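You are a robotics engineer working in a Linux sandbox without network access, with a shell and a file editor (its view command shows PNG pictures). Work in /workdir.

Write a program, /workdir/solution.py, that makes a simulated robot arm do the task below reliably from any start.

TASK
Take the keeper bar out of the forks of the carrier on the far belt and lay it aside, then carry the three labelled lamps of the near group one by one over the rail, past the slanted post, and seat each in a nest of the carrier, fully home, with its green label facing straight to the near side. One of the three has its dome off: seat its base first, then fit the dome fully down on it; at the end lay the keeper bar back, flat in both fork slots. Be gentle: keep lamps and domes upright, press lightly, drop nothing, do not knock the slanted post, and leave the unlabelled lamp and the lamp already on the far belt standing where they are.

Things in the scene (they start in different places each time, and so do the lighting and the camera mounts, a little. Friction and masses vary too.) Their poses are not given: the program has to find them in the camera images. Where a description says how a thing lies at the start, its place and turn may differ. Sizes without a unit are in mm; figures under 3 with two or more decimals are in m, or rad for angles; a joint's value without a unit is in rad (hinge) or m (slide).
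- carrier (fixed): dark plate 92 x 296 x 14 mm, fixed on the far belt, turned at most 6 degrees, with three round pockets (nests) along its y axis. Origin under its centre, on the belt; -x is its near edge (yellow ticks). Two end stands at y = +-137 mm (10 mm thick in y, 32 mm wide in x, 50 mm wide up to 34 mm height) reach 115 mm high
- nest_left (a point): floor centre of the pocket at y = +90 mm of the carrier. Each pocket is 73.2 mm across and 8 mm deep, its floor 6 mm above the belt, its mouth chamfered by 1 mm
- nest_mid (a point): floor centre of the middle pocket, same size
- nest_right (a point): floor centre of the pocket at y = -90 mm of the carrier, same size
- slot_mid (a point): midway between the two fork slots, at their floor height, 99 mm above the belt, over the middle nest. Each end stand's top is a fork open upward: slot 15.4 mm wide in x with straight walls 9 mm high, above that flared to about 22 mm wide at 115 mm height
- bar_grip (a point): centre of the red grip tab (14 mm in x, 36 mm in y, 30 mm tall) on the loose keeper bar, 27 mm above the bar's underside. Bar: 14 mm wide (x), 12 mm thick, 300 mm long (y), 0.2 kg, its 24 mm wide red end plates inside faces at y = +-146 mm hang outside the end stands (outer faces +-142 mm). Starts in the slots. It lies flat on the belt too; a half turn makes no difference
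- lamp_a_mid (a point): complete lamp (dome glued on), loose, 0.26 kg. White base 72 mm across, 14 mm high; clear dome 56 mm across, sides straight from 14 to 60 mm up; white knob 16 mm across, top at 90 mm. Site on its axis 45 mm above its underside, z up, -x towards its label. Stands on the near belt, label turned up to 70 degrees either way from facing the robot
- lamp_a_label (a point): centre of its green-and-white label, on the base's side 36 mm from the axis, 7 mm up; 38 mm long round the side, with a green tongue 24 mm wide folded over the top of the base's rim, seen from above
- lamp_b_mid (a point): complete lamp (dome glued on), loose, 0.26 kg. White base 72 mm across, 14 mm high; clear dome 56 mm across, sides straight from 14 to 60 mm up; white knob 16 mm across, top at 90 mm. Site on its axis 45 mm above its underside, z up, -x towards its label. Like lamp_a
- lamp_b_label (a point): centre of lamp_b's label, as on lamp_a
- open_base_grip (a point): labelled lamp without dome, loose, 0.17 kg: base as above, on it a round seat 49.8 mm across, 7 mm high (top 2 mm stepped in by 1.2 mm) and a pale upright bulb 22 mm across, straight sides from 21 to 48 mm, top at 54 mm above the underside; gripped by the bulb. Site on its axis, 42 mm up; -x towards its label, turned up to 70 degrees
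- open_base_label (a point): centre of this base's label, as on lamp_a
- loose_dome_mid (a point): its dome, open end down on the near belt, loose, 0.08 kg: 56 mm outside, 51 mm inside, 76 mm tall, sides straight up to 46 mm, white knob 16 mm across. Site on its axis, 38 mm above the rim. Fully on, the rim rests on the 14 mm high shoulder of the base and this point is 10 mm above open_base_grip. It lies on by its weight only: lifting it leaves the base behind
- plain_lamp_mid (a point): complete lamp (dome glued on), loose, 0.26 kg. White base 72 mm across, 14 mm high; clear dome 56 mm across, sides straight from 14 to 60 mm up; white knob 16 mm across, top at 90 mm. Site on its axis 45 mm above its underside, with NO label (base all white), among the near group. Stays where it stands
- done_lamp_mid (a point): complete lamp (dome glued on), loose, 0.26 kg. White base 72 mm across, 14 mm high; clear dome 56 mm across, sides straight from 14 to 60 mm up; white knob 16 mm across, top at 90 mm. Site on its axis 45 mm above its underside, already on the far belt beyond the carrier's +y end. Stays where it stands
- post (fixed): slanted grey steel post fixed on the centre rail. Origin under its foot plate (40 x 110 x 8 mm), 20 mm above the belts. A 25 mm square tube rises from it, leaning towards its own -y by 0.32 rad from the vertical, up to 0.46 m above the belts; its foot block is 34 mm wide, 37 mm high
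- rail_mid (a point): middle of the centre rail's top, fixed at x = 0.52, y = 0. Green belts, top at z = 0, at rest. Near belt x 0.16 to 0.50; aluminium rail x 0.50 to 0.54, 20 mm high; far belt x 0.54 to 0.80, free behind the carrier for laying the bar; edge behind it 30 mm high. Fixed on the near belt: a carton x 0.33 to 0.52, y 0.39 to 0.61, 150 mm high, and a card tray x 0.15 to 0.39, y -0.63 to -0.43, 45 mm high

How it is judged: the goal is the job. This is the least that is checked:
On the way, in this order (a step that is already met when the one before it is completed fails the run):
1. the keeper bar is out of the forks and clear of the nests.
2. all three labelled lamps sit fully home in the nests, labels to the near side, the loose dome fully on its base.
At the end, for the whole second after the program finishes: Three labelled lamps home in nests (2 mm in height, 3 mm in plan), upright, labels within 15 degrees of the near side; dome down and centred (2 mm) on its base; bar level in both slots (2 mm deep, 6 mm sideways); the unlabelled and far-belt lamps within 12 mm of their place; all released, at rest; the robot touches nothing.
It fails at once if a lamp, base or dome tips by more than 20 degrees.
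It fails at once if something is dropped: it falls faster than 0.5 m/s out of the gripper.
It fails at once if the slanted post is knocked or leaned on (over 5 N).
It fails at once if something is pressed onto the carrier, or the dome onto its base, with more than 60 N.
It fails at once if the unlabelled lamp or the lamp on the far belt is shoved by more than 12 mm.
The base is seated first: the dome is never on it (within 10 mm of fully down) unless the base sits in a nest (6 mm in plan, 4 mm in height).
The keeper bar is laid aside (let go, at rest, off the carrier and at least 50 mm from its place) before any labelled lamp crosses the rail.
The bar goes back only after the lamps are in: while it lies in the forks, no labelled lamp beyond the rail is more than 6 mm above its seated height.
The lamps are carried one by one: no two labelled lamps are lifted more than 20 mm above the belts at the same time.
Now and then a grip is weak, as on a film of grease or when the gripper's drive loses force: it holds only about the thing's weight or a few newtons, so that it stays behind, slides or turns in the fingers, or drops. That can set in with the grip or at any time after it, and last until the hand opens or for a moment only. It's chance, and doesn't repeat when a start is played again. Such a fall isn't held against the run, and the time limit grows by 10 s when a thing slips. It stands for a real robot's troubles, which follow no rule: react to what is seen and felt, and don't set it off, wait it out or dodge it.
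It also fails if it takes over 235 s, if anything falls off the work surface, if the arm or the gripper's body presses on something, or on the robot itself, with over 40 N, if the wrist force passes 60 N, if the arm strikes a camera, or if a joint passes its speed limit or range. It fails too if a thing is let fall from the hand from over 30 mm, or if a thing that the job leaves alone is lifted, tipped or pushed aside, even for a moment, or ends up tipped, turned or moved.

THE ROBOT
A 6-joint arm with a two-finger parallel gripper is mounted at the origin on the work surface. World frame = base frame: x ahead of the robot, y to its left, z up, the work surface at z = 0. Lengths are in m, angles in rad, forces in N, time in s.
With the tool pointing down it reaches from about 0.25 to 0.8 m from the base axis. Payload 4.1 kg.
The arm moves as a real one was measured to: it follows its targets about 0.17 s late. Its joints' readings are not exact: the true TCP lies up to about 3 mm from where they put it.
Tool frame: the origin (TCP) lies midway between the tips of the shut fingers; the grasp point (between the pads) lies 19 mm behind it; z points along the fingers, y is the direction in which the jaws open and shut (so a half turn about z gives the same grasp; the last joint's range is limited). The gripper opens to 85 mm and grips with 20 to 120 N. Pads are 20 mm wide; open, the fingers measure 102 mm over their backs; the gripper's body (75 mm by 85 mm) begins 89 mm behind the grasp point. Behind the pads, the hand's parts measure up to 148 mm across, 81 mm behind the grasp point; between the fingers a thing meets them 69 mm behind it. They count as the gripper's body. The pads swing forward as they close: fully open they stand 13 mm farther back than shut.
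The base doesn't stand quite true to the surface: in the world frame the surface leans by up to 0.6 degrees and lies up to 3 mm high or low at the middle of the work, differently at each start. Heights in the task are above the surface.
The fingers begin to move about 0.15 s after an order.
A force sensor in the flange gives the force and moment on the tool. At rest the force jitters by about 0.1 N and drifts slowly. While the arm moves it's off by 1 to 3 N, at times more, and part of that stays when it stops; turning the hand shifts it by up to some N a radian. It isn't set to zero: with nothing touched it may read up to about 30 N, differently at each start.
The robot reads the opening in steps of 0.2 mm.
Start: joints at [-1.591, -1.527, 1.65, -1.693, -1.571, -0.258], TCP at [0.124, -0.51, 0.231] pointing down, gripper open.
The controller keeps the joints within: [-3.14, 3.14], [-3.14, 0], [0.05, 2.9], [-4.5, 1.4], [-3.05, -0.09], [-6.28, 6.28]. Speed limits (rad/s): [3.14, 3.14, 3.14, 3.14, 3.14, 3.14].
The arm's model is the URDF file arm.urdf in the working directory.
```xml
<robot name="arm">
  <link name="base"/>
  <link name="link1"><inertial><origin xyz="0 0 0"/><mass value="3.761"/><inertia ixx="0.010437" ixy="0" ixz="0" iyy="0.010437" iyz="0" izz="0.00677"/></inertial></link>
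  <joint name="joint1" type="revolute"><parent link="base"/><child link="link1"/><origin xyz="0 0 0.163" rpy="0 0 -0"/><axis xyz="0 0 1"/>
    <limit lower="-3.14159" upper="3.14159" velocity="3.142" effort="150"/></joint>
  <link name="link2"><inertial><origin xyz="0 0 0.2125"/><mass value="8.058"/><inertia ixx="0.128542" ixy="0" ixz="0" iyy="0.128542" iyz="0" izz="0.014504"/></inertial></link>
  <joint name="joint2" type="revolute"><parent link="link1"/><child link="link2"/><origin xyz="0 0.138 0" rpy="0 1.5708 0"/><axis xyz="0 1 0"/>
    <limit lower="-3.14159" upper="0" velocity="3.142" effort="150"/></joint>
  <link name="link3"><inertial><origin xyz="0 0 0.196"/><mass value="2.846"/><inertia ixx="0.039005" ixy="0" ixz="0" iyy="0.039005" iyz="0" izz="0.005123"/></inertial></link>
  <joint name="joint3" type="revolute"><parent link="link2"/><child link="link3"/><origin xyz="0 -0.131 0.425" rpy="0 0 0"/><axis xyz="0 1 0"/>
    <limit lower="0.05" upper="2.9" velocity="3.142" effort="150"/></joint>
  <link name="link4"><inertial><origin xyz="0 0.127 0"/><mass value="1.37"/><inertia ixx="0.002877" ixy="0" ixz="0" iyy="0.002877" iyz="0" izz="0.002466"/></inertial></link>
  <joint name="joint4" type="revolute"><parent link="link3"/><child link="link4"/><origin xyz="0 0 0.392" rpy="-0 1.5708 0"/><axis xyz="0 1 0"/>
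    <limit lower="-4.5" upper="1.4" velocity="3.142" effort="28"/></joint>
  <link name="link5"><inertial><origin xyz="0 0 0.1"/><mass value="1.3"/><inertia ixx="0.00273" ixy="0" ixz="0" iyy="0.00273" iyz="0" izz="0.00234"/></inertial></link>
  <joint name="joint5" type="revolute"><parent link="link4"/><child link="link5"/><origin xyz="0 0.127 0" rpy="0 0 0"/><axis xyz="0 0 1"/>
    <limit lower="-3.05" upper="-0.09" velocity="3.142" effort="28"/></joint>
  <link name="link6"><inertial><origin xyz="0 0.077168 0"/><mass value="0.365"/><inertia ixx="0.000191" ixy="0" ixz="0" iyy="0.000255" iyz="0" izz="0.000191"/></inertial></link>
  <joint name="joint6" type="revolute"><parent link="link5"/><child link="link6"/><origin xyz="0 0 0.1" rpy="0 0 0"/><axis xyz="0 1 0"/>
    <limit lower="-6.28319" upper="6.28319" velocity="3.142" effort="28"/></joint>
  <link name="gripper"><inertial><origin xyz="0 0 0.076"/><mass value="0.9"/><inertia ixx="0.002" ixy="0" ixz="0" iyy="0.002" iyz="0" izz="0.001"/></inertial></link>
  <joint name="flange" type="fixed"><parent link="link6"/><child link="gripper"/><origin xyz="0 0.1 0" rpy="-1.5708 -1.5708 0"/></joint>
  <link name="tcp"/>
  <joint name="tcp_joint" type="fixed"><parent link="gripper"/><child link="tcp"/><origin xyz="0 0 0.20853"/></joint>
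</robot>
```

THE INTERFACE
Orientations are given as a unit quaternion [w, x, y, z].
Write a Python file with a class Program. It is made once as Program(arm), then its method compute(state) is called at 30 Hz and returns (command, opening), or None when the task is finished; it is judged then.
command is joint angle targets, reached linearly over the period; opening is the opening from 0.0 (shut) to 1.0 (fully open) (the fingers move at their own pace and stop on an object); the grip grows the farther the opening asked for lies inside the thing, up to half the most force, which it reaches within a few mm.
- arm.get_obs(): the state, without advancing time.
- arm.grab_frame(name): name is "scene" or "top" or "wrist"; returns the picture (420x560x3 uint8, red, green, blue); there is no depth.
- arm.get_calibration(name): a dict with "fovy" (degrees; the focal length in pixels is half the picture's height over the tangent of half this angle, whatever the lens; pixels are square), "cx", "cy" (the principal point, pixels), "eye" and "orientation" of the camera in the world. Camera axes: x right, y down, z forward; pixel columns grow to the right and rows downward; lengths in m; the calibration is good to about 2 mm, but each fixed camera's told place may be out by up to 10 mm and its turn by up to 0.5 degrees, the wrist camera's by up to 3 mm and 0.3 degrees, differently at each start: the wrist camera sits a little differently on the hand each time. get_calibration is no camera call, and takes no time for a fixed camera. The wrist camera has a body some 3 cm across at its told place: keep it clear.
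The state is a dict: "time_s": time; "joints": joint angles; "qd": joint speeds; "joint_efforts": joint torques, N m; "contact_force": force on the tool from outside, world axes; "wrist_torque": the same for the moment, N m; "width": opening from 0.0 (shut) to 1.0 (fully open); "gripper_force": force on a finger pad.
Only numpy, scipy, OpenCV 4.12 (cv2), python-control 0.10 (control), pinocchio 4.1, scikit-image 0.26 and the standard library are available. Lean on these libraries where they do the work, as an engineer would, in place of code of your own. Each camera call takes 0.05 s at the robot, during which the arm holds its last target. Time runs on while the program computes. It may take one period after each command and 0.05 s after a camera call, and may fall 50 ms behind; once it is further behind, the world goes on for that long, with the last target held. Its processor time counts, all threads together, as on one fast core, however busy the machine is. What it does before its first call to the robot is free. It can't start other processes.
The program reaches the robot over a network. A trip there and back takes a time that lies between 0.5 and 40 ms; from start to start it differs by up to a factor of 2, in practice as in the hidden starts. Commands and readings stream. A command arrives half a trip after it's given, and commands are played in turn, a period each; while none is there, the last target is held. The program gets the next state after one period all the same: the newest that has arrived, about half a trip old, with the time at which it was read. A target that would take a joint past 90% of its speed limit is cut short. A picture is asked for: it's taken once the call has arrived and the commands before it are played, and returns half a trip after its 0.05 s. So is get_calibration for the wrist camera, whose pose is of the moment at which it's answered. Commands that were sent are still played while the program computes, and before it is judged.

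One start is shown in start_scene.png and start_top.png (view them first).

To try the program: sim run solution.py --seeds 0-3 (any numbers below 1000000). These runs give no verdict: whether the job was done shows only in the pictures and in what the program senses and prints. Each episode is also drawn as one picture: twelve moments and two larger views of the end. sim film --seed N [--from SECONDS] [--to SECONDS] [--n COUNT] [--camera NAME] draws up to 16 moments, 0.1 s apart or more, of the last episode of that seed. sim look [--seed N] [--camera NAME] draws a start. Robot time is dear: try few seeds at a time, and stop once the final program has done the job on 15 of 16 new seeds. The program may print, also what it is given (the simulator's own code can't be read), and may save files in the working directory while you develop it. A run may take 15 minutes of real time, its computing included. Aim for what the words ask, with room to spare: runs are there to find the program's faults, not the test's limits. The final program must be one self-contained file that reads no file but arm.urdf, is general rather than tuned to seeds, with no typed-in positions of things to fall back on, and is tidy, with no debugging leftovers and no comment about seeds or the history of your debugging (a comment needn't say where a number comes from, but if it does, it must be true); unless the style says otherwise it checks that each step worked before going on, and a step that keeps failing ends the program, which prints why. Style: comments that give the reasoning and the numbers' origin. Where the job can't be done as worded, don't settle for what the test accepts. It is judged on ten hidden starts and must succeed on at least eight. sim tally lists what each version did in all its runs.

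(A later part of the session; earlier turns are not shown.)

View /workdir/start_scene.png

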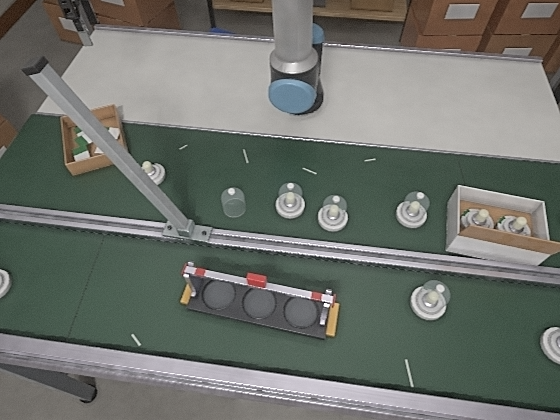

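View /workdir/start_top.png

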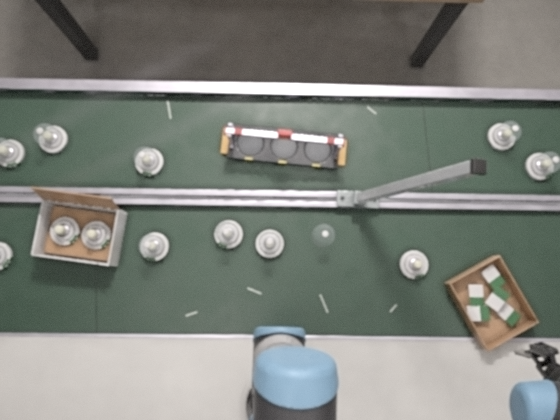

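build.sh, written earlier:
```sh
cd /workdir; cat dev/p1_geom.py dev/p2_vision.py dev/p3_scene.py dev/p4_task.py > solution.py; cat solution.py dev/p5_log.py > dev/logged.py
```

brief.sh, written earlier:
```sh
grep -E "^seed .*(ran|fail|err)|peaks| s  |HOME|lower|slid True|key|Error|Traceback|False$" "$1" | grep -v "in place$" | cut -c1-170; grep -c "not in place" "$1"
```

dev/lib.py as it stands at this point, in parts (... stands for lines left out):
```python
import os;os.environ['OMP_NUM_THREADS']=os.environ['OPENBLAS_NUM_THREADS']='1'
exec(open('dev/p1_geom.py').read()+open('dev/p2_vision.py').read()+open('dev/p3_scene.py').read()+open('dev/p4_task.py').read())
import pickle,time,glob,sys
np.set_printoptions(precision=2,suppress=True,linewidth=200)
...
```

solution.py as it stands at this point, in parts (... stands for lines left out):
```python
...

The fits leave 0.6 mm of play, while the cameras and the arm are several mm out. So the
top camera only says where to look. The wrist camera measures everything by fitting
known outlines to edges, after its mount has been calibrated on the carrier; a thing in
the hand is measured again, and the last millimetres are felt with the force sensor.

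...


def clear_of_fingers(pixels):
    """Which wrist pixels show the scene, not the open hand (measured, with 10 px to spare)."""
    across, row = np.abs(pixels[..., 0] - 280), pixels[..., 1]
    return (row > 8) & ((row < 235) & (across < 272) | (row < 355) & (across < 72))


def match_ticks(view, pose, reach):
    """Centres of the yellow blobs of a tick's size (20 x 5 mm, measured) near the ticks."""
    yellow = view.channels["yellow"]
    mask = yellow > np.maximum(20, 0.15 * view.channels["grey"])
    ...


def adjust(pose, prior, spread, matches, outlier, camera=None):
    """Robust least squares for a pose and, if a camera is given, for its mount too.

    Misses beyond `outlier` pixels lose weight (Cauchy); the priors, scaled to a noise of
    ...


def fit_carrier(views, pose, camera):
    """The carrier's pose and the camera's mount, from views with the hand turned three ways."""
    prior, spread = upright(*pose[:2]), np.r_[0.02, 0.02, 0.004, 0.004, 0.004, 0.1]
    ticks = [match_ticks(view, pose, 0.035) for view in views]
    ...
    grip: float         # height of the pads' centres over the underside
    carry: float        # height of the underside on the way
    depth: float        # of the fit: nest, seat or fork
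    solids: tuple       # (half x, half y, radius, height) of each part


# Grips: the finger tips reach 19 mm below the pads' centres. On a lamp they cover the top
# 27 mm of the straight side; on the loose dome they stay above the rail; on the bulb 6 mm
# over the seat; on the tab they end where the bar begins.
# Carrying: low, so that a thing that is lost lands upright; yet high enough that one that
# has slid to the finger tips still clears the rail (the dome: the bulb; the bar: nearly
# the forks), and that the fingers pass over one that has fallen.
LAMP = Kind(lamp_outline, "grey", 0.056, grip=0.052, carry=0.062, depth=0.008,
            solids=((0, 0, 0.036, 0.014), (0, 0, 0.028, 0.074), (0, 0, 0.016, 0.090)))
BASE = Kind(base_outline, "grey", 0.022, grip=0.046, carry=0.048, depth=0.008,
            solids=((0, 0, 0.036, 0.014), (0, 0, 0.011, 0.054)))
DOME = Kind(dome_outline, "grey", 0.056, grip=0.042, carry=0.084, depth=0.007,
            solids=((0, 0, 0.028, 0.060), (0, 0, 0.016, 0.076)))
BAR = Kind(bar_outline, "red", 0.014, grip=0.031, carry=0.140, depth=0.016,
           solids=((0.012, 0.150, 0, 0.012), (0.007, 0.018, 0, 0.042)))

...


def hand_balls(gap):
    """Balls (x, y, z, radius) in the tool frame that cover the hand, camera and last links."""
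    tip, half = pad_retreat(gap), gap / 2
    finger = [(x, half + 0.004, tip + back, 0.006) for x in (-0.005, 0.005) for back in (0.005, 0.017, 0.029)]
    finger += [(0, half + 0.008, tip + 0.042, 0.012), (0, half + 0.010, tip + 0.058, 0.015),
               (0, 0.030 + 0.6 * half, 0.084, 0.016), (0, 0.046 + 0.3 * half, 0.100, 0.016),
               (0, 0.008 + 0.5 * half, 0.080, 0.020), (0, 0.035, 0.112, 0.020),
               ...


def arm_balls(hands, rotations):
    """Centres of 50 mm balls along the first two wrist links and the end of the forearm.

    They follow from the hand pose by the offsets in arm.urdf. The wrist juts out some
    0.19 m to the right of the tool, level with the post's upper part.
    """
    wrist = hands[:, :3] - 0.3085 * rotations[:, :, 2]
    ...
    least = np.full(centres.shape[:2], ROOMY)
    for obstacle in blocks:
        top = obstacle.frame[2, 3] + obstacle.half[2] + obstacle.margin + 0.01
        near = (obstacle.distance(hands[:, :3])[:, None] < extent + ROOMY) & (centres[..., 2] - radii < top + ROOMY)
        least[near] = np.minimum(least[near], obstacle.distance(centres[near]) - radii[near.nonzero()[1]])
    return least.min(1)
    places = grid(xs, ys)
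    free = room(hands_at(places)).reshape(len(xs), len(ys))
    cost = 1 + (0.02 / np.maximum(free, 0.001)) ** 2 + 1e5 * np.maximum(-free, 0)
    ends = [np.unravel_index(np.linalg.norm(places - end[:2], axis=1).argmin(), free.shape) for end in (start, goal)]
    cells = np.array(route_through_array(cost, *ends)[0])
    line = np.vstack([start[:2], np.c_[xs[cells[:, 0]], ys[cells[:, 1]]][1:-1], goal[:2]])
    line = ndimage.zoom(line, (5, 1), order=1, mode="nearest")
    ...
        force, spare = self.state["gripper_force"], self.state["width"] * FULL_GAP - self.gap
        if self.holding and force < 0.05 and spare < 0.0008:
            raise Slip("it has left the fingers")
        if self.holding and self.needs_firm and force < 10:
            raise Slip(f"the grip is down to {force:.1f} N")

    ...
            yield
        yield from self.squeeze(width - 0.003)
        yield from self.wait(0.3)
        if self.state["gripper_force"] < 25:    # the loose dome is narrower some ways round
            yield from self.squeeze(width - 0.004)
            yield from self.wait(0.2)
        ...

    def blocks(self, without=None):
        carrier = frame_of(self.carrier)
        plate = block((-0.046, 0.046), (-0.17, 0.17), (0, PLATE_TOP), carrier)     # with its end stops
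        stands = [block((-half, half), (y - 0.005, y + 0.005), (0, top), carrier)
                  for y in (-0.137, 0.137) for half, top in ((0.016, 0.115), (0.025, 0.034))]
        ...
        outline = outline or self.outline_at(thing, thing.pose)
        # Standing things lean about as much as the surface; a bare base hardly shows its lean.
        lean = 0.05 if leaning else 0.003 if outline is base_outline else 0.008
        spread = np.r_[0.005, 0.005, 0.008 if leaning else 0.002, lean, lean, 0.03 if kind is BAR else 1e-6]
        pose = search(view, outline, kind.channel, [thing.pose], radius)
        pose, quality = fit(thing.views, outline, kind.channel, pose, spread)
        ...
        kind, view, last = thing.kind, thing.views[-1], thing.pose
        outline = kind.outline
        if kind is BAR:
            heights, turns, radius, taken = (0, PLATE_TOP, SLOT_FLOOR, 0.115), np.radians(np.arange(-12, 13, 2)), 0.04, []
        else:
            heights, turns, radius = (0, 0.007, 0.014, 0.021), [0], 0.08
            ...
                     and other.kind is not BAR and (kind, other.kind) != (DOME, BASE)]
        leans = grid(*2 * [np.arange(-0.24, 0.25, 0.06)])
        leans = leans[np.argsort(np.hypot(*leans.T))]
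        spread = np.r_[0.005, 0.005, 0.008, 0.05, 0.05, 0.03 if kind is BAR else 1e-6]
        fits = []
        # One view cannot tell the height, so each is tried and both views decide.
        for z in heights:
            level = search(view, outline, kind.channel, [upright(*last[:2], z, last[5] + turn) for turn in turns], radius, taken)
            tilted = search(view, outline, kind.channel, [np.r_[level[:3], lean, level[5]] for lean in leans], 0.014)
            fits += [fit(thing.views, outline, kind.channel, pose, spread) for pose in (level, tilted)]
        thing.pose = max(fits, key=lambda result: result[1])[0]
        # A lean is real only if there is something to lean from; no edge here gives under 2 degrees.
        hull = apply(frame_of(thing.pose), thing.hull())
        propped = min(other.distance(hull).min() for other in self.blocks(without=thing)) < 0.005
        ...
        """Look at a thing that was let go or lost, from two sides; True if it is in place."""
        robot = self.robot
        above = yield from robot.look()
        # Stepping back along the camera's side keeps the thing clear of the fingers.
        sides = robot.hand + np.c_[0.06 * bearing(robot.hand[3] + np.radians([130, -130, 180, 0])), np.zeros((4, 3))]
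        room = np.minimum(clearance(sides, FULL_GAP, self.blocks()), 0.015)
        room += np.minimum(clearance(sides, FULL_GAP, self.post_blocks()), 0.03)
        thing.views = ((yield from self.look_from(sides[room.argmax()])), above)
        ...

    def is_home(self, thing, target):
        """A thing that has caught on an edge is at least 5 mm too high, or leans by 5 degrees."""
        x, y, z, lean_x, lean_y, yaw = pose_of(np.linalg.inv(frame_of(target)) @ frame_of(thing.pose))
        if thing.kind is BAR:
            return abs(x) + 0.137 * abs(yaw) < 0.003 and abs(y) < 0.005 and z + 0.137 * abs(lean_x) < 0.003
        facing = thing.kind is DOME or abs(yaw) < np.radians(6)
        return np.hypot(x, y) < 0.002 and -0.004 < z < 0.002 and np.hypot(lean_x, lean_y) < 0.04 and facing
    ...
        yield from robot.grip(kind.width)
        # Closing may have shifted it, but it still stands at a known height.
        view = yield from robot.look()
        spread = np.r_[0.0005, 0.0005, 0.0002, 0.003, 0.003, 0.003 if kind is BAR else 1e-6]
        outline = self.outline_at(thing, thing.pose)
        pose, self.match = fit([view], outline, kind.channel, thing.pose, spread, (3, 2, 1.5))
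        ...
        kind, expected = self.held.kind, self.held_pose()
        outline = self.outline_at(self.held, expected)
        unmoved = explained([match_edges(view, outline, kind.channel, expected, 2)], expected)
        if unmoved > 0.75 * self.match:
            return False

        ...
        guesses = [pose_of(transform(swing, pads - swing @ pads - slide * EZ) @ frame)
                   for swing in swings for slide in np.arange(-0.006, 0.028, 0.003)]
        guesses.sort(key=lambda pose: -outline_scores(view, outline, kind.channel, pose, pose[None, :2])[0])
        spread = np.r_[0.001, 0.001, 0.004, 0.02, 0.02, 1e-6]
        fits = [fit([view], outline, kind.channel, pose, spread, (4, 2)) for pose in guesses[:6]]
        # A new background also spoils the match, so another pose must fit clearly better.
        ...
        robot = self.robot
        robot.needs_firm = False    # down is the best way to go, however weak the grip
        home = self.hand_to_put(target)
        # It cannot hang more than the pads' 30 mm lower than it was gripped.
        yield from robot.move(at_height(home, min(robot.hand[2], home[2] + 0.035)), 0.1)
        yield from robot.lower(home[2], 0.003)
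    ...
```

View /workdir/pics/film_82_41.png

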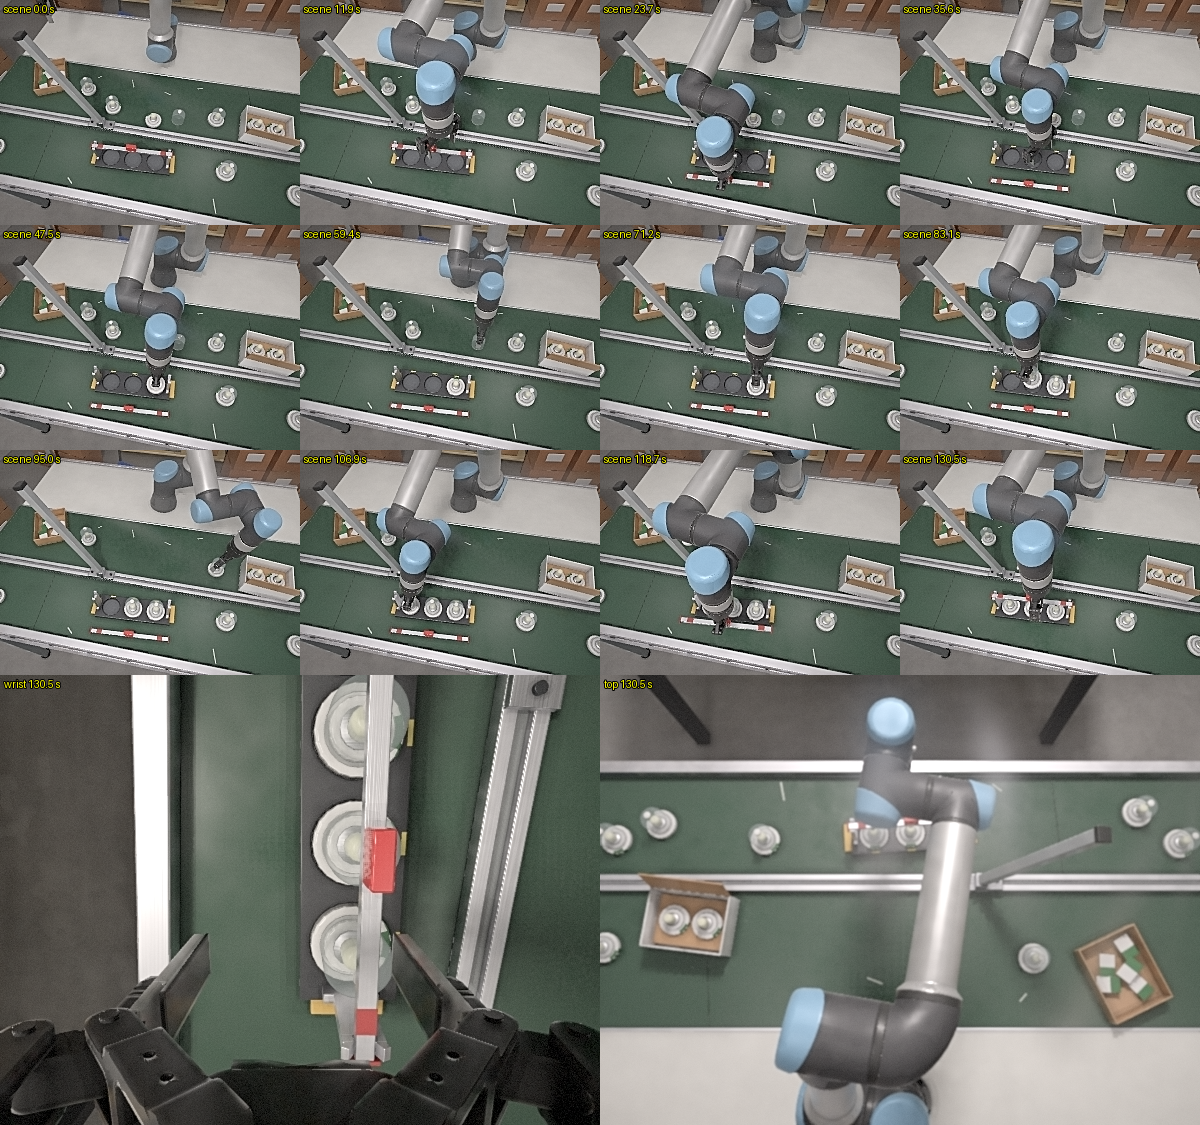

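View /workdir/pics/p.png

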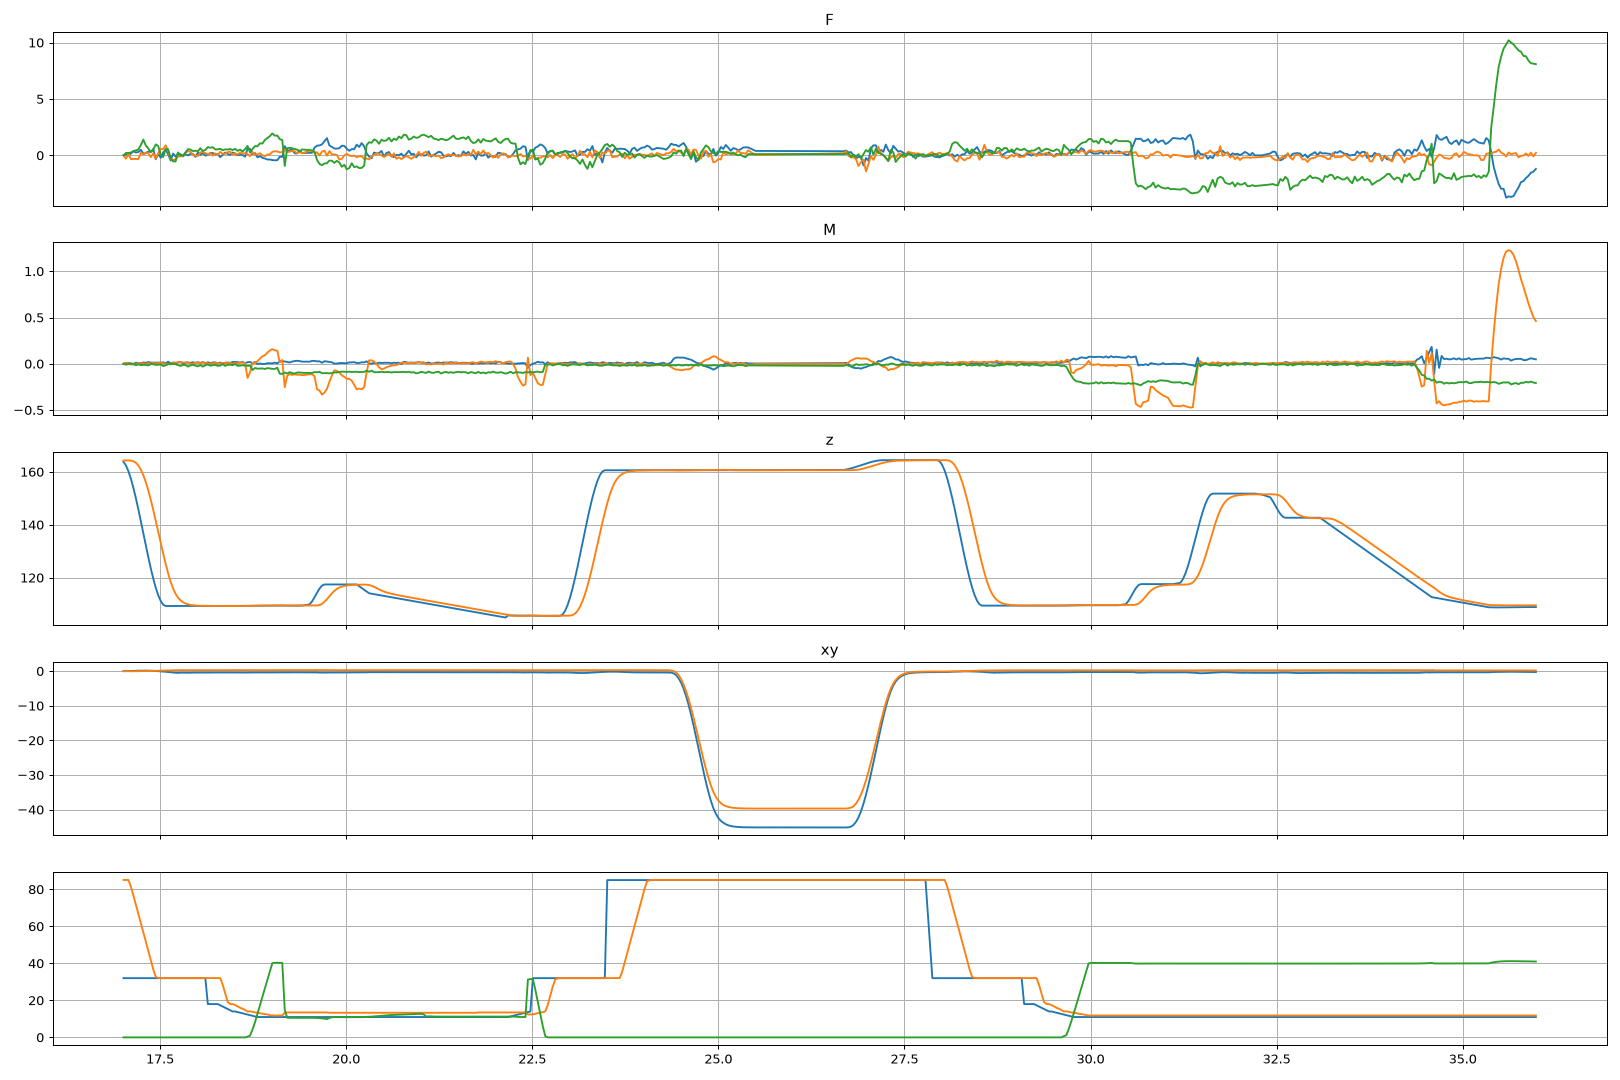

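```bash
cd /workdir; python3 - <<'E'
exec(open('dev/ed.py').read())
s=open('dev/p3_scene.py').read()
s=rep(s,"grip=0.031","grip=0.035");s=rep(s,"on the tab they end where the bar begins.","on the tab they stay above the carrier's plate.")
s=sub(s,"# Carrying: low","LAMP = Kind",'''# Carrying: low, so that a thing that is lost has not far to fall; yet so high that one that
# has slid to the finger tips about clears the rail (the dome: the bulb; the bar: the
# forks), and that the fingers pass over one that has fallen.
''')
s=rep(s,'''    """Balls (x, y, z, radius) in the tool frame that cover the hand, camera and last links."""''','''    """Balls (x, y, z, radius) in the tool frame that cover the hand, camera and last links.

    Between the widths that the task gives, the shape is an estimate.
    """''')
s=rep(s,"They follow from the hand pose by the offsets in arm.urdf. The wrist juts out some\n    0.19 m to the right of the tool, level with the post's upper part.","They follow from the hand pose by the offsets in arm.urdf; the radius is an estimate.\n    The wrist juts out some 0.19 m to the right of the tool, level with the post's top.")
s=rep(s,"Centres of 50 mm balls along the first two wrist links and the end of the forearm.","Centres of balls, 50 mm in radius, along the wrist links and the end of the forearm.")
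s=rep(s,"    solids: tuple       # (half x, half y, radius, height) of each part\n",'''    solids: tuple       # (half x, half y, radius, height) of each part

    def spread(self, plan, height, lean, yaw):
        """How far a fit may stray from its start. A round outline says nothing of the yaw."""
        return np.array([plan, plan, height, lean, lean, yaw if self is BAR else 1e-6])
''')
s=rep(s,"        near = (obstacle.distance(hands[:, :3])[:, None] < extent + ROOMY) & (centres[..., 2] - radii < top + ROOMY)","        near = obstacle.distance(hands[:, :3])[:, None] < extent + ROOMY\n        near &= centres[..., 2] - radii < top + ROOMY")
s=rep(s,"    ends = [np.unravel_index(np.linalg.norm(places - end[:2], axis=1).argmin(), free.shape) for end in (start, goal)]","    ends = [np.unravel_index(np.linalg.norm(places - end[:2], axis=1).argmin(), free.shape)\n            for end in (start, goal)]")
open('dev/p3_scene.py','w').write(s)
s=open('dev/p2_vision.py').read()
s=rep(s,"(20 x 5 mm, measured)","(about 20 x 5 mm)");s=rep(s,"(measured, with 10 px to spare)","(measured; about 10 px to spare)")
s=rep(s,"The carrier's pose and the camera's mount, from","The carrier's pose and the camera's errors, from");s=rep(s,"for its mount too","for its errors too")
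open('dev/p2_vision.py','w').write(s)
s=open('dev/p1_geom.py').read()
s=sub(s,"known outlines to edges",'"""\nfrom','''known outlines to edges, after its mount and the joints' offsets have been calibrated on
the carrier. A thing in the hand is measured again, and the last millimetres are felt with
the force sensor. Every move of a thing ends with a look at it, and starts over if it has
slipped or is not in place.

Units are m, rad, N and s. Sizes come from the task's description unless a comment says
otherwise; margins and thresholds are chosen. A thing's pose is (x, y, z, lean about x,
lean about y, yaw) of the centre of its underside. The hand's pose is (x, y, z, yaw,
pitch, roll) of the TCP: yaw is the bearing of the camera's side of the hand, and pitch
leans the hand towards that side.
''')
open('dev/p1_geom.py','w').write(s)
s=open('dev/p4_task.py').read()
s=rep(s,"needs_firm and force < 10:","needs_firm and force < 18:")
s=rep(s,"if unmoved > 0.75 * self.match:","if unmoved > min(0.6, 0.75 * self.match):")
s=rep(s,"np.r_[0.001, 0.001, 0.004, 0.02, 0.02, 1e-6]","kind.spread(plan=0.001, height=0.004, lean=0.02, yaw=0.01)")
s=rep(s,"np.r_[0.0005, 0.0005, 0.0002, 0.003, 0.003, 0.003 if kind is BAR else 1e-6]","kind.spread(plan=0.0005, height=0.0002, lean=0.003, yaw=0.003)")
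s=rep(s,"np.r_[0.005, 0.005, 0.008, 0.05, 0.05, 0.03 if kind is BAR else 1e-6]","kind.spread(plan=0.005, height=0.008, lean=0.05, yaw=0.03)")
s=rep(s,"np.r_[0.005, 0.005, 0.008 if leaning else 0.002, lean, lean, 0.03 if kind is BAR else 1e-6]","kind.spread(plan=0.005, height=0.008 if leaning else 0.002, lean=lean, yaw=0.03)")
s=rep(s,"            heights, turns, radius, taken = (0, PLATE_TOP, SLOT_FLOOR, 0.115), np.radians(np.arange(-12, 13, 2)), 0.04, []","            heights, turns, radius = (0, PLATE_TOP, SLOT_FLOOR, 0.115), np.radians(range(-12, 13, 2)), 0.04\n            taken = []")
s=sub(s,"            level = search(","            fits +=",'''            poses = [upright(*last[:2], z, last[5] + turn) for turn in turns]
            level = search(view, outline, kind.channel, poses, radius, taken)
            poses = [np.r_[level[:3], lean, level[5]] for lean in leans]
            tilted = search(view, outline, kind.channel, poses, 0.014)
''')
s=rep(s,"        # A lean is real only if there is something to lean from; no edge here gives under 2 degrees.","        # A lean is taken for noise if it is under 2 degrees or there is nothing to lean from.")
s=sub(s,"        # Stepping back along","        room = np.minimum(clearance(sides",'''        # The second view is 60 mm away, by preference where the fingers do not hide the thing.
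        steps = 0.06 * bearing(robot.hand[3] + np.radians([130, -130, 180, 0]))
        sides = robot.hand + np.c_[steps, np.zeros_like(steps)]
''')
s=rep(s,'''        x, y, z, lean_x, lean_y, yaw = pose_of(np.linalg.inv(frame_of(target)) @ frame_of(thing.pose))
        if thing.kind is BAR:''','''        x, y, z, lean_x, lean_y, yaw = pose_of(np.linalg.inv(frame_of(target)) @ frame_of(thing.pose))
        if thing.kind is BAR:   # judged at the forks''')
s=rep(s,"z + 0.137 * abs(lean_x) < 0.003","z + 0.137 * abs(lean_x) < 0.002")
s=rep(s,"    # the loose dome is narrower some ways round","    # the loose dome gives less some ways round")
s=rep(s,"        plate = block((-0.046, 0.046), (-0.17, 0.17), (0, PLATE_TOP), carrier)     # with its end stops","        # The plate is lengthened to take in the yellow stops at its ends.\n        plate = block((-0.046, 0.046), (-0.17, 0.17), (0, PLATE_TOP), carrier)")
s=rep(s,"        # It cannot hang more than the pads' 30 mm lower than it was gripped.","        # Had it slid by 35 mm it would be out of the fingers, so the way is free that far.")
open('dev/p4_task.py','w').write(s)
E
cat > dev/p7_offset.py <<'E'


_L = Program
class Program(_L):
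    """Development only: aims the first seating of each thing wrongly."""
    _r = None; _done = ()
    def seat(s, target):
        s._r = s._r or np.random.default_rng(int(s._cal['top']['eye'][0] * 1e6))
        if s.held not in s._done:
            s._done += (s.held,); d = bearing(s._r.uniform(0, 6.28)) * s._r.uniform(.0015, .003); s.say(f'OFFSET {s.held.name} {d*1e3}'); target = target + np.r_[d, 0, 0, 0]
        yield from super().seat(target)
E
echo 'cat dev/logged.py dev/p7_offset.py > dev/offset.py' >> dev/build.sh; sh dev/build.sh 2; awk 'length>110' solution.py; sim run dev/offset.py --seeds 14-15 > data/o5.txt; sh dev/brief.sh data/o5.txt;  sim run dev/inject.py --seeds 16-18 > data/o6.txt; sh dev/brief.sh data/o6.txt
```

```text
    return Matches(view, np.reshape(points * 8, (-1, 3)), np.reshape(pixels * 8, (-1, 2)), normals, len(normals))
            return outline_scores(thing.views[0], lamp_top_outline, "grey", thing.pose, thing.pose[None, :2])[0]
        if quality < max(SEEN, unmoved + 0.2) or np.all(np.abs(pose - expected)[:5] < [0.0015] * 3 + [0.03] * 2):
                                   self.hand_to_put(target) + (height - target[2]) * UP, self.loaded_clearance)
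                yield from robot.follow(route[np.linspace(here, there, abs(there - here) + 1, dtype=int)], 0.15)
seed 14: stopped at 231.72 s: the program stopped with an error, or used up its computing time (231.72 s, 2.38 s of it while the program computed)
  peaks (forces smoothed over 0.04 s; joint_speed as a share of its limit): {'wrist_N': 12.4, 'joint_speed': 0.57}
    Traceback (most recent call last):
    OSError: [Errno 27] File too large
          lower False 5.28 [-0.16  0.  ]
      44.6 s  OFFSET lamp [-1.58 -0.78  0.  ]
          lower False 7.66 [0.01 0.  ]
      49.7 s  lamp: caught on an edge
          lower True 0.86 [0.33 0.  ]
          HOME lamp True [ -0.4   -0.08  -0.51  -2.04   8.92 -19.59]
      65.6 s  OFFSET lamp [-0.58  2.53  0.  ]
          slid True [ 0.29 -0.07  3.11] 0.23
      66.1 s  lamp: it has slid in the fingers; allowing for that
          lower False 6.6 [-0.02  0.  ]
      70.8 s  lamp: caught on an edge
          lower False 6.24 [-0.   -0.11]
      73.4 s  lamp: caught on an edge
          lower False 6.92 [-0.12  0.  ]
      75.7 s  lamp: caught on an edge
          lower False 6.7 [-0.08  0.  ]
      78.2 s  lamp: caught on an edge
          lower False 6.05 [-0.01 -0.02]
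      81.2 s  lamp: caught on an edge
          lower False 6.91 [-0.13  0.  ]
      83.4 s  lamp: caught on an edge
          lower False 5.61 [-0.07 -0.05]
      86.2 s  lamp: caught on an edge
          lower False 6.22 [-0.05  0.  ]
      88.6 s  lamp: caught on an edge
          lower False 6.69 [-0.12  0.  ]
      90.9 s  lamp: caught on an edge
          lower False 6.94 [-0.14  0.  ]
      93.2 s  lamp: caught on an edge
          lower False 7.04 [-0.12  0.  ]
      95.6 s  lamp: caught on an edge
          lower False 7.04 [-0.14  0.  ]
      97.9 s  lamp: caught on an edge
          lower False 6.94 [-0.2  0. ]
     100.3 s  lamp: caught on an edge
          lower True -0.81 [ 0.28 -0.02]
          HOME lamp True [-0.45  0.19 -0.62 -2.45  8.77 -2.14]
     116.7 s  OFFSET open base [-1.16 -2.16  0.  ]
          lower False 6.76 [0.   0.08]
          slid True [ 1.76  0.24 -2.12] 0.42
     121.7 s  open base: caught on an edge
          lower False 2.33 [-0.    0.15]
     125.4 s  open base: caught on an edge
          lower False 2.67 [-0.07  0.06]
     128.3 s  open base: caught on an edge
          lower False 2.2 [-0.07  0.34]
     130.9 s  open base: caught on an edge
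          lower False 2.79 [-0.18  0.26]
     133.4 s  open base: caught on an edge
          lower False 2.32 [-0.29  0.18]
     136.0 s  open base: caught on an edge
          lower False 2.52 [-0.02  0.4 ]
     138.5 s  open base: caught on an edge
          lower False 2.48 [-0.32  0.42]
     140.9 s  open base: caught on an edge
          lower False 2.22 [-0.21  0.13]
     143.3 s  open base: caught on an edge
          lower False 2.06 [-0.06  0.17]
     145.8 s  open base: caught on an edge
          lower False 2.42 [-0.07  0.  ]
     149.5 s  open base: caught on an edge
          lower False 2.86 [-0.09  0.1 ]
     153.7 s  open base: caught on an edge
          lower False 3.19 [-0.13  0.17]
     157.8 s  open base: caught on an edge
          lower False 3.04 [-0.15  0.41]
     160.3 s  open base: caught on an edge
          lower False 2.86 [-0.11  0.48]
     162.8 s  open base: caught on an edge
          HOME open base True [ 0.28 -0.58 -0.62  0.73 -0.17 -2.14]
     178.0 s  OFFSET dome [ 2.18 -1.83  0.  ]
          lower False 6.09 [-0.02 -0.01]
     183.7 s  dome: caught on an edge
          lower False 6.35 [-0.18  0.  ]
     186.1 s  dome: caught on an edge
          lower False 4.13 [-0.13  0.  ]
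     188.9 s  dome: caught on an edge
          lower False 6.11 [-0.14  0.  ]
     191.1 s  dome: caught on an edge
          lower False 5.96 [-0.1  0. ]
          slid True [ 1.49  0.66 -0.3 ] 0.56
     193.7 s  dome: caught on an edge
          lower False 4.97 [-0.37  0.  ]
     196.5 s  dome: caught on an edge
          lower False 6.75 [-0.08  0.  ]
     198.6 s  dome: caught on an edge
          lower False 7.06 [-0.15  0.  ]
     201.0 s  dome: caught on an edge
          lower False 7.07 [-0.21  0.  ]
     203.2 s  dome: caught on an edge
          lower False 6.83 [-0.19  0.  ]
     205.6 s  dome: caught on an edge
          lower False 4.73 [-0.14  0.  ]
     208.5 s  dome: caught on an edge
          lower True 0.26 [0. 0.]
          HOME dome True [-0.09 -0.01 -1.16 -0.39 12.52  0.01]
     222.3 s  OFFSET bar [ 0.05 -1.51  0.  ]
          lower True 0.04 [0. 0.]
          HOME bar True [ 0.09 -1.51  0.07 -2.01 -0.09 -0.32]
     231.7 s  the job is done
    key 0.31752
seed 15: stopped at 244.10 s: the program stopped with an error, or used up its computing time (244.1 s, 6.97 s of it while the program computed)
  peaks (forces smoothed over 0.04 s; joint_speed as a share of its limit): {'wrist_N': 11.72, 'joint_speed': 0.57}
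          lower True -0.24 [0. 0.]
      45.7 s  OFFSET lamp [0.55 1.85 0.  ]
          lower False 5.66 [-0.3  -0.31]
      51.3 s  lamp: caught on an edge
          lower False 6.54 [-0.16  0.  ]
      53.7 s  lamp: caught on an edge
          lower False 5.83 [-0.02 -0.07]
      56.5 s  lamp: caught on an edge
          lower False 6.58 [0. 0.]
      58.9 s  lamp: caught on an edge
          lower False 5.31 [-0.13 -0.11]
      61.8 s  lamp: caught on an edge
          lower False 6.57 [0. 0.]
      64.1 s  lamp: caught on an edge
          lower False 5.67 [-0.29  0.  ]
      66.8 s  lamp: caught on an edge
          lower False 6.71 [-0.04  0.  ]
      69.3 s  lamp: caught on an edge
          lower False 6.69 [-0.05  0.  ]
      71.8 s  lamp: caught on an edge
          lower False 6.71 [0. 0.]
      74.3 s  lamp: caught on an edge
          lower False 6.91 [-0.08  0.  ]
      76.8 s  lamp: caught on an edge
          lower False 6.44 [ 0.   -0.01]
      80.2 s  lamp: caught on an edge
          lower True -0.6 [0.11 0.  ]
          HOME lamp True [-0.52  0.21 -1.28 -4.84  6.56  4.55]
      91.9 s  open base: the grip is down to 11.6 N
          HOME open base False [-248.12 -194.37   -7.94   -9.4     5.98  283.81]
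          HOME open base False [-248.11 -194.42   -7.79   -9.58    5.8   283.81]
     105.0 s  OFFSET open base [-0.17  1.65  0.  ]
          lower False 5.64 [ 0.   -0.41]
          slid True [ 0.59  0.48 -3.42] 0.39
     110.3 s  open base: caught on an edge
          lower False 8.26 [-1.13 -0.38]
     113.7 s  open base: caught on an edge
          lower False 8.74 [ 0.   -0.17]
     115.9 s  open base: caught on an edge
          lower False 9.09 [-0.49 -0.18]
     118.1 s  open base: caught on an edge
          lower False 4.51 [-0.   -0.22]
          slid True [ 1.16 -0.16  1.62] 0.35
     121.3 s  open base: caught on an edge
          lower True 1.51 [0.   0.42]
          HOME open base True [ -0.22   0.5   -0.55  -2.49  -1.47 -12.9 ]
     133.7 s  dome: the grip is down to 15.5 N
          lower True 0.87 [0. 0.]
          HOME dome False [-232.66  -21.23  -20.73    5.45   12.41   91.8 ]
          HOME dome False [-232.66  -21.27  -20.82    3.9    12.06   91.8 ]
     145.9 s  dome: the grip is down to 5.4 N
          HOME dome False [-232.51  -21.31  -20.7     5.35   12.31   91.82]
          HOME dome False [-232.49  -21.34  -20.76    4.18   11.51   91.82]
     159.6 s  OFFSET dome [-1.77  2.1   0.  ]
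          lower False 3.8 [-0.11 -0.01]
     166.0 s  dome: caught on an edge
          lower False 3.73 [-0.02  0.  ]
     168.5 s  dome: caught on an edge
          lower False 3.72 [ 0.28 -0.12]
     171.8 s  dome: caught on an edge
          lower False 3.77 [-0.03 -0.14]
     174.6 s  dome: caught on an edge
          lower False 3.74 [-0.  0.]
     177.1 s  dome: caught on an edge
          lower False 5.68 [-0.04  0.  ]
     179.3 s  dome: caught on an edge
          lower True -0.35 [ 0.19 -0.11]
          HOME dome True [-0.53  0.32 -0.83 -1.26  4.55 -0.22]
     197.0 s  OFFSET lamp [-1.12 -1.65  0.  ]
          lower False 6.84 [0.   0.13]
     202.4 s  lamp: caught on an edge
          lower False 6.09 [-0.    0.27]
     205.0 s  lamp: caught on an edge
          lower False 7.36 [-0.  0.]
     207.2 s  lamp: caught on an edge
          lower False 6.09 [-0.02  0.05]
     209.9 s  lamp: caught on an edge
          lower False 7.27 [-0.01  0.  ]
     212.1 s  lamp: caught on an edge
          lower False 6.47 [0.02 0.03]
     215.0 s  lamp: caught on an edge
          lower False 6.98 [0.   0.01]
     217.4 s  lamp: caught on an edge
          lower False 6.02 [-0.28  0.29]
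     220.1 s  lamp: caught on an edge
          lower True -0.28 [0. 0.]
          HOME lamp True [ -0.04  -0.25  -1.14   4.49   6.26 -30.35]
     234.4 s  OFFSET bar [-1.86 -0.63  0.  ]Traceback (most recent call last):
        with open('data/run_%s.pkl' % key, 'wb') as f: _pk.dump(dict(shots=s.arm.shots, log=s._log, cal=s._cal, cam=(c.mount, c.errors, c.focal, c.centre), post=s.post_to
    OSError: [Errno 27] File too large
          lower True 0.05 [0.63 0.  ]
          HOME bar True [-0.75 -0.77  0.42  0.54  4.32  1.83]
     244.1 s  the job is done
    key 0.30030
3
seed 16: ran (166.67 s, 7.47 s of it while the program computed)
  peaks (forces smoothed over 0.04 s; joint_speed as a share of its limit): {'wrist_N': 5.65, 'joint_speed': 0.57}
      19.9 s  bar: the grip is down to 14.1 N
          lower True -0.22 [0. 0.]
          lower True -0.3 [0. 0.]
          HOME lamp True [-0.35  0.22 -1.42  0.94  4.47 13.02]
      71.3 s  INJECT open base [381.07 -98.93  74.37]
      71.5 s  open base: the grip is down to 0.0 N
      71.8 s  open base: lost; looking for it
          locate open base [404.25 -75.91  45.15  -0.45  -1.18 -48.93] 0.2 False
          HOME open base False [-231.3   -44.63   -5.42    0.93    1.97  -39.34]
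          lower True -0.52 [0. 0.]
          HOME open base True [ 0.07  0.08 -0.61  0.09  0.02 -4.43]
     101.0 s  INJECT dome [458.25 117.31 102.2 ]
     101.2 s  dome: the grip is down to 0.0 N
     101.5 s  dome: lost; looking for it
          locate dome [478.76  98.51  83.82   2.62   2.49 -12.99] 0.24 False
          HOME dome False [-181.61  140.42  -20.64    4.67    9.75   17.48]
          lower True -0.49 [0. 0.]
          HOME dome True [-0.06  0.27 -0.69  4.12  3.69 -0.  ]
          lower True -0.19 [0. 0.]
          HOME lamp True [-0.36  0.3  -0.92 -0.74  6.86 13.02]
     147.9 s  bar: the grip is down to 16.7 N
          HOME bar False [ 100.06   -2.57 -100.26   -2.52    0.98   12.12]
          HOME bar False [ 100.07   -2.55 -100.33   -1.94    0.61   12.1 ]
     160.2 s  INJECT bar [654.04 -43.4  155.8 ]
     160.4 s  bar: the grip is down to 0.0 N
     161.1 s  bar: lost; looking for it
          locate bar [633.43 -42.84 140.01   0.73  -1.02 -29.86] 0.3 False
          HOME bar True [ 0.38  1.21  0.11 -2.68  3.03 -0.73]
     164.1 s  the job is done
    key 0.30310
seed 17: ran (75.85 s, 3.78 s of it while the program computed)
  peaks (forces smoothed over 0.04 s; joint_speed as a share of its limit): {'wrist_N': 9.37, 'joint_speed': 0.57}
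      22.3 s  INJECT bar [686.18 -18.36 155.85]
      22.5 s  bar: the grip is down to 0.0 N
      22.8 s  bar: lost; looking for it
          locate bar [711.04 -18.54 137.62   5.97  -1.09 -26.02] 0.08 False
          lower False 6.79 [-0.25 -0.44]
      46.0 s  open base: caught on an edge
          lower False 7.56 [-0.54  0.  ]
      48.3 s  open base: caught on an edge
          lower False 7.1 [ 0. -0.]
          slid True [-0.26  0.28 -1.26] 0.43
      51.0 s  open base: caught on an edge
          lower False 8.21 [-0.72 -0.22]
      53.4 s  open base: caught on an edge
          lower False 2.79 [-0.21  0.34]
          slid True [ 0.69 -0.19  2.21] 0.4
          HOME open base True [ 0.1  -0.11 -1.1  30.65  0.51  8.09]
      69.3 s  INJECT dome [519.6  200.2  102.07]
      69.5 s  dome: the grip is down to 0.0 N
      69.7 s  dome: lost; looking for it
          locate dome [520.   170.44  83.88   7.8   -2.49 -13.26] 0.2 False
          locate dome [ 460.63  247.67   15.32  -81.13 -208.02  -13.26] 0.42 False
      73.1 s  giving up: the dome is not standing anywhere near where it was last held
    key 0.32587
seed 18: ran (134.07 s, 5.5 s of it while the program computed)
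  peaks (forces smoothed over 0.04 s; joint_speed as a share of its limit): {'wrist_N': 14.25, 'joint_speed': 0.57}
          lower True -0.23 [0. 0.]
      44.5 s  INJECT open base [628.69   2.25  74.45]
      44.7 s  open base: the grip is down to 0.0 N
      45.3 s  open base: lost; looking for it
          locate open base [637.4    3.26  48.     4.94  -6.98 -84.65] 0.24 False
          HOME open base False [ -0.01  -0.85   0.55 -62.     6.04 -54.94]
          lower False 2.02 [0.   0.02]
          slid True [ 1.44  0.18 -1.48] 0.42
      61.0 s  open base: caught on an edge
          lower False 4.45 [-0.19  0.04]
      63.4 s  open base: caught on an edge
          lower False 4.47 [-0.43  0.01]
      66.2 s  open base: caught on an edge
          lower False 3.8 [-0.11  0.3 ]
      69.0 s  open base: caught on an edge
          lower False 4.17 [0.  0.1]
      71.6 s  open base: caught on an edge
          lower False 3.87 [-0.02  0.33]
      74.1 s  open base: caught on an edge
          lower False 4.28 [-0.19  0.37]
      76.4 s  open base: caught on an edge
          lower False 4.03 [-0.38  0.45]
      78.8 s  open base: caught on an edge
          lower False 3.9 [-0.41  0.  ]
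      82.0 s  open base: caught on an edge
          lower False 3.44 [-0.2  0.2]
          slid True [ 1.54 -0.04  0.69] 0.43
          HOME open base True [  0.02   0.52   0.12  -8.62  -4.72 -20.03]
      94.1 s  dome: the grip is down to 3.3 N
          HOME dome False [-251.84 -273.4   -22.67    0.45   -9.4  -700.71]
          HOME dome False [-251.9  -273.4   -22.71    0.19   -7.84 -700.71]
          lower True -0.63 [0. 0.]
          HOME dome True [ 0.53 -0.21 -0.26 -4.94 -7.33 -0.01]
     127.1 s  INJECT lamp [537.2  -84.37  90.01]
     127.3 s  lamp: the grip is down to 0.0 N
     127.5 s  lamp: lost; looking for it
          locate lamp [ 565.53  -80.68   62.06    3.62   -6.2  -378.89] 0.33 False
          locate lamp [ 545.82  -72.54   12.5   117.44  275.63 -378.89] 0.43 False
     131.0 s  giving up: the lamp is not standing anywhere near where it was last held
    key 0.30378
6
```

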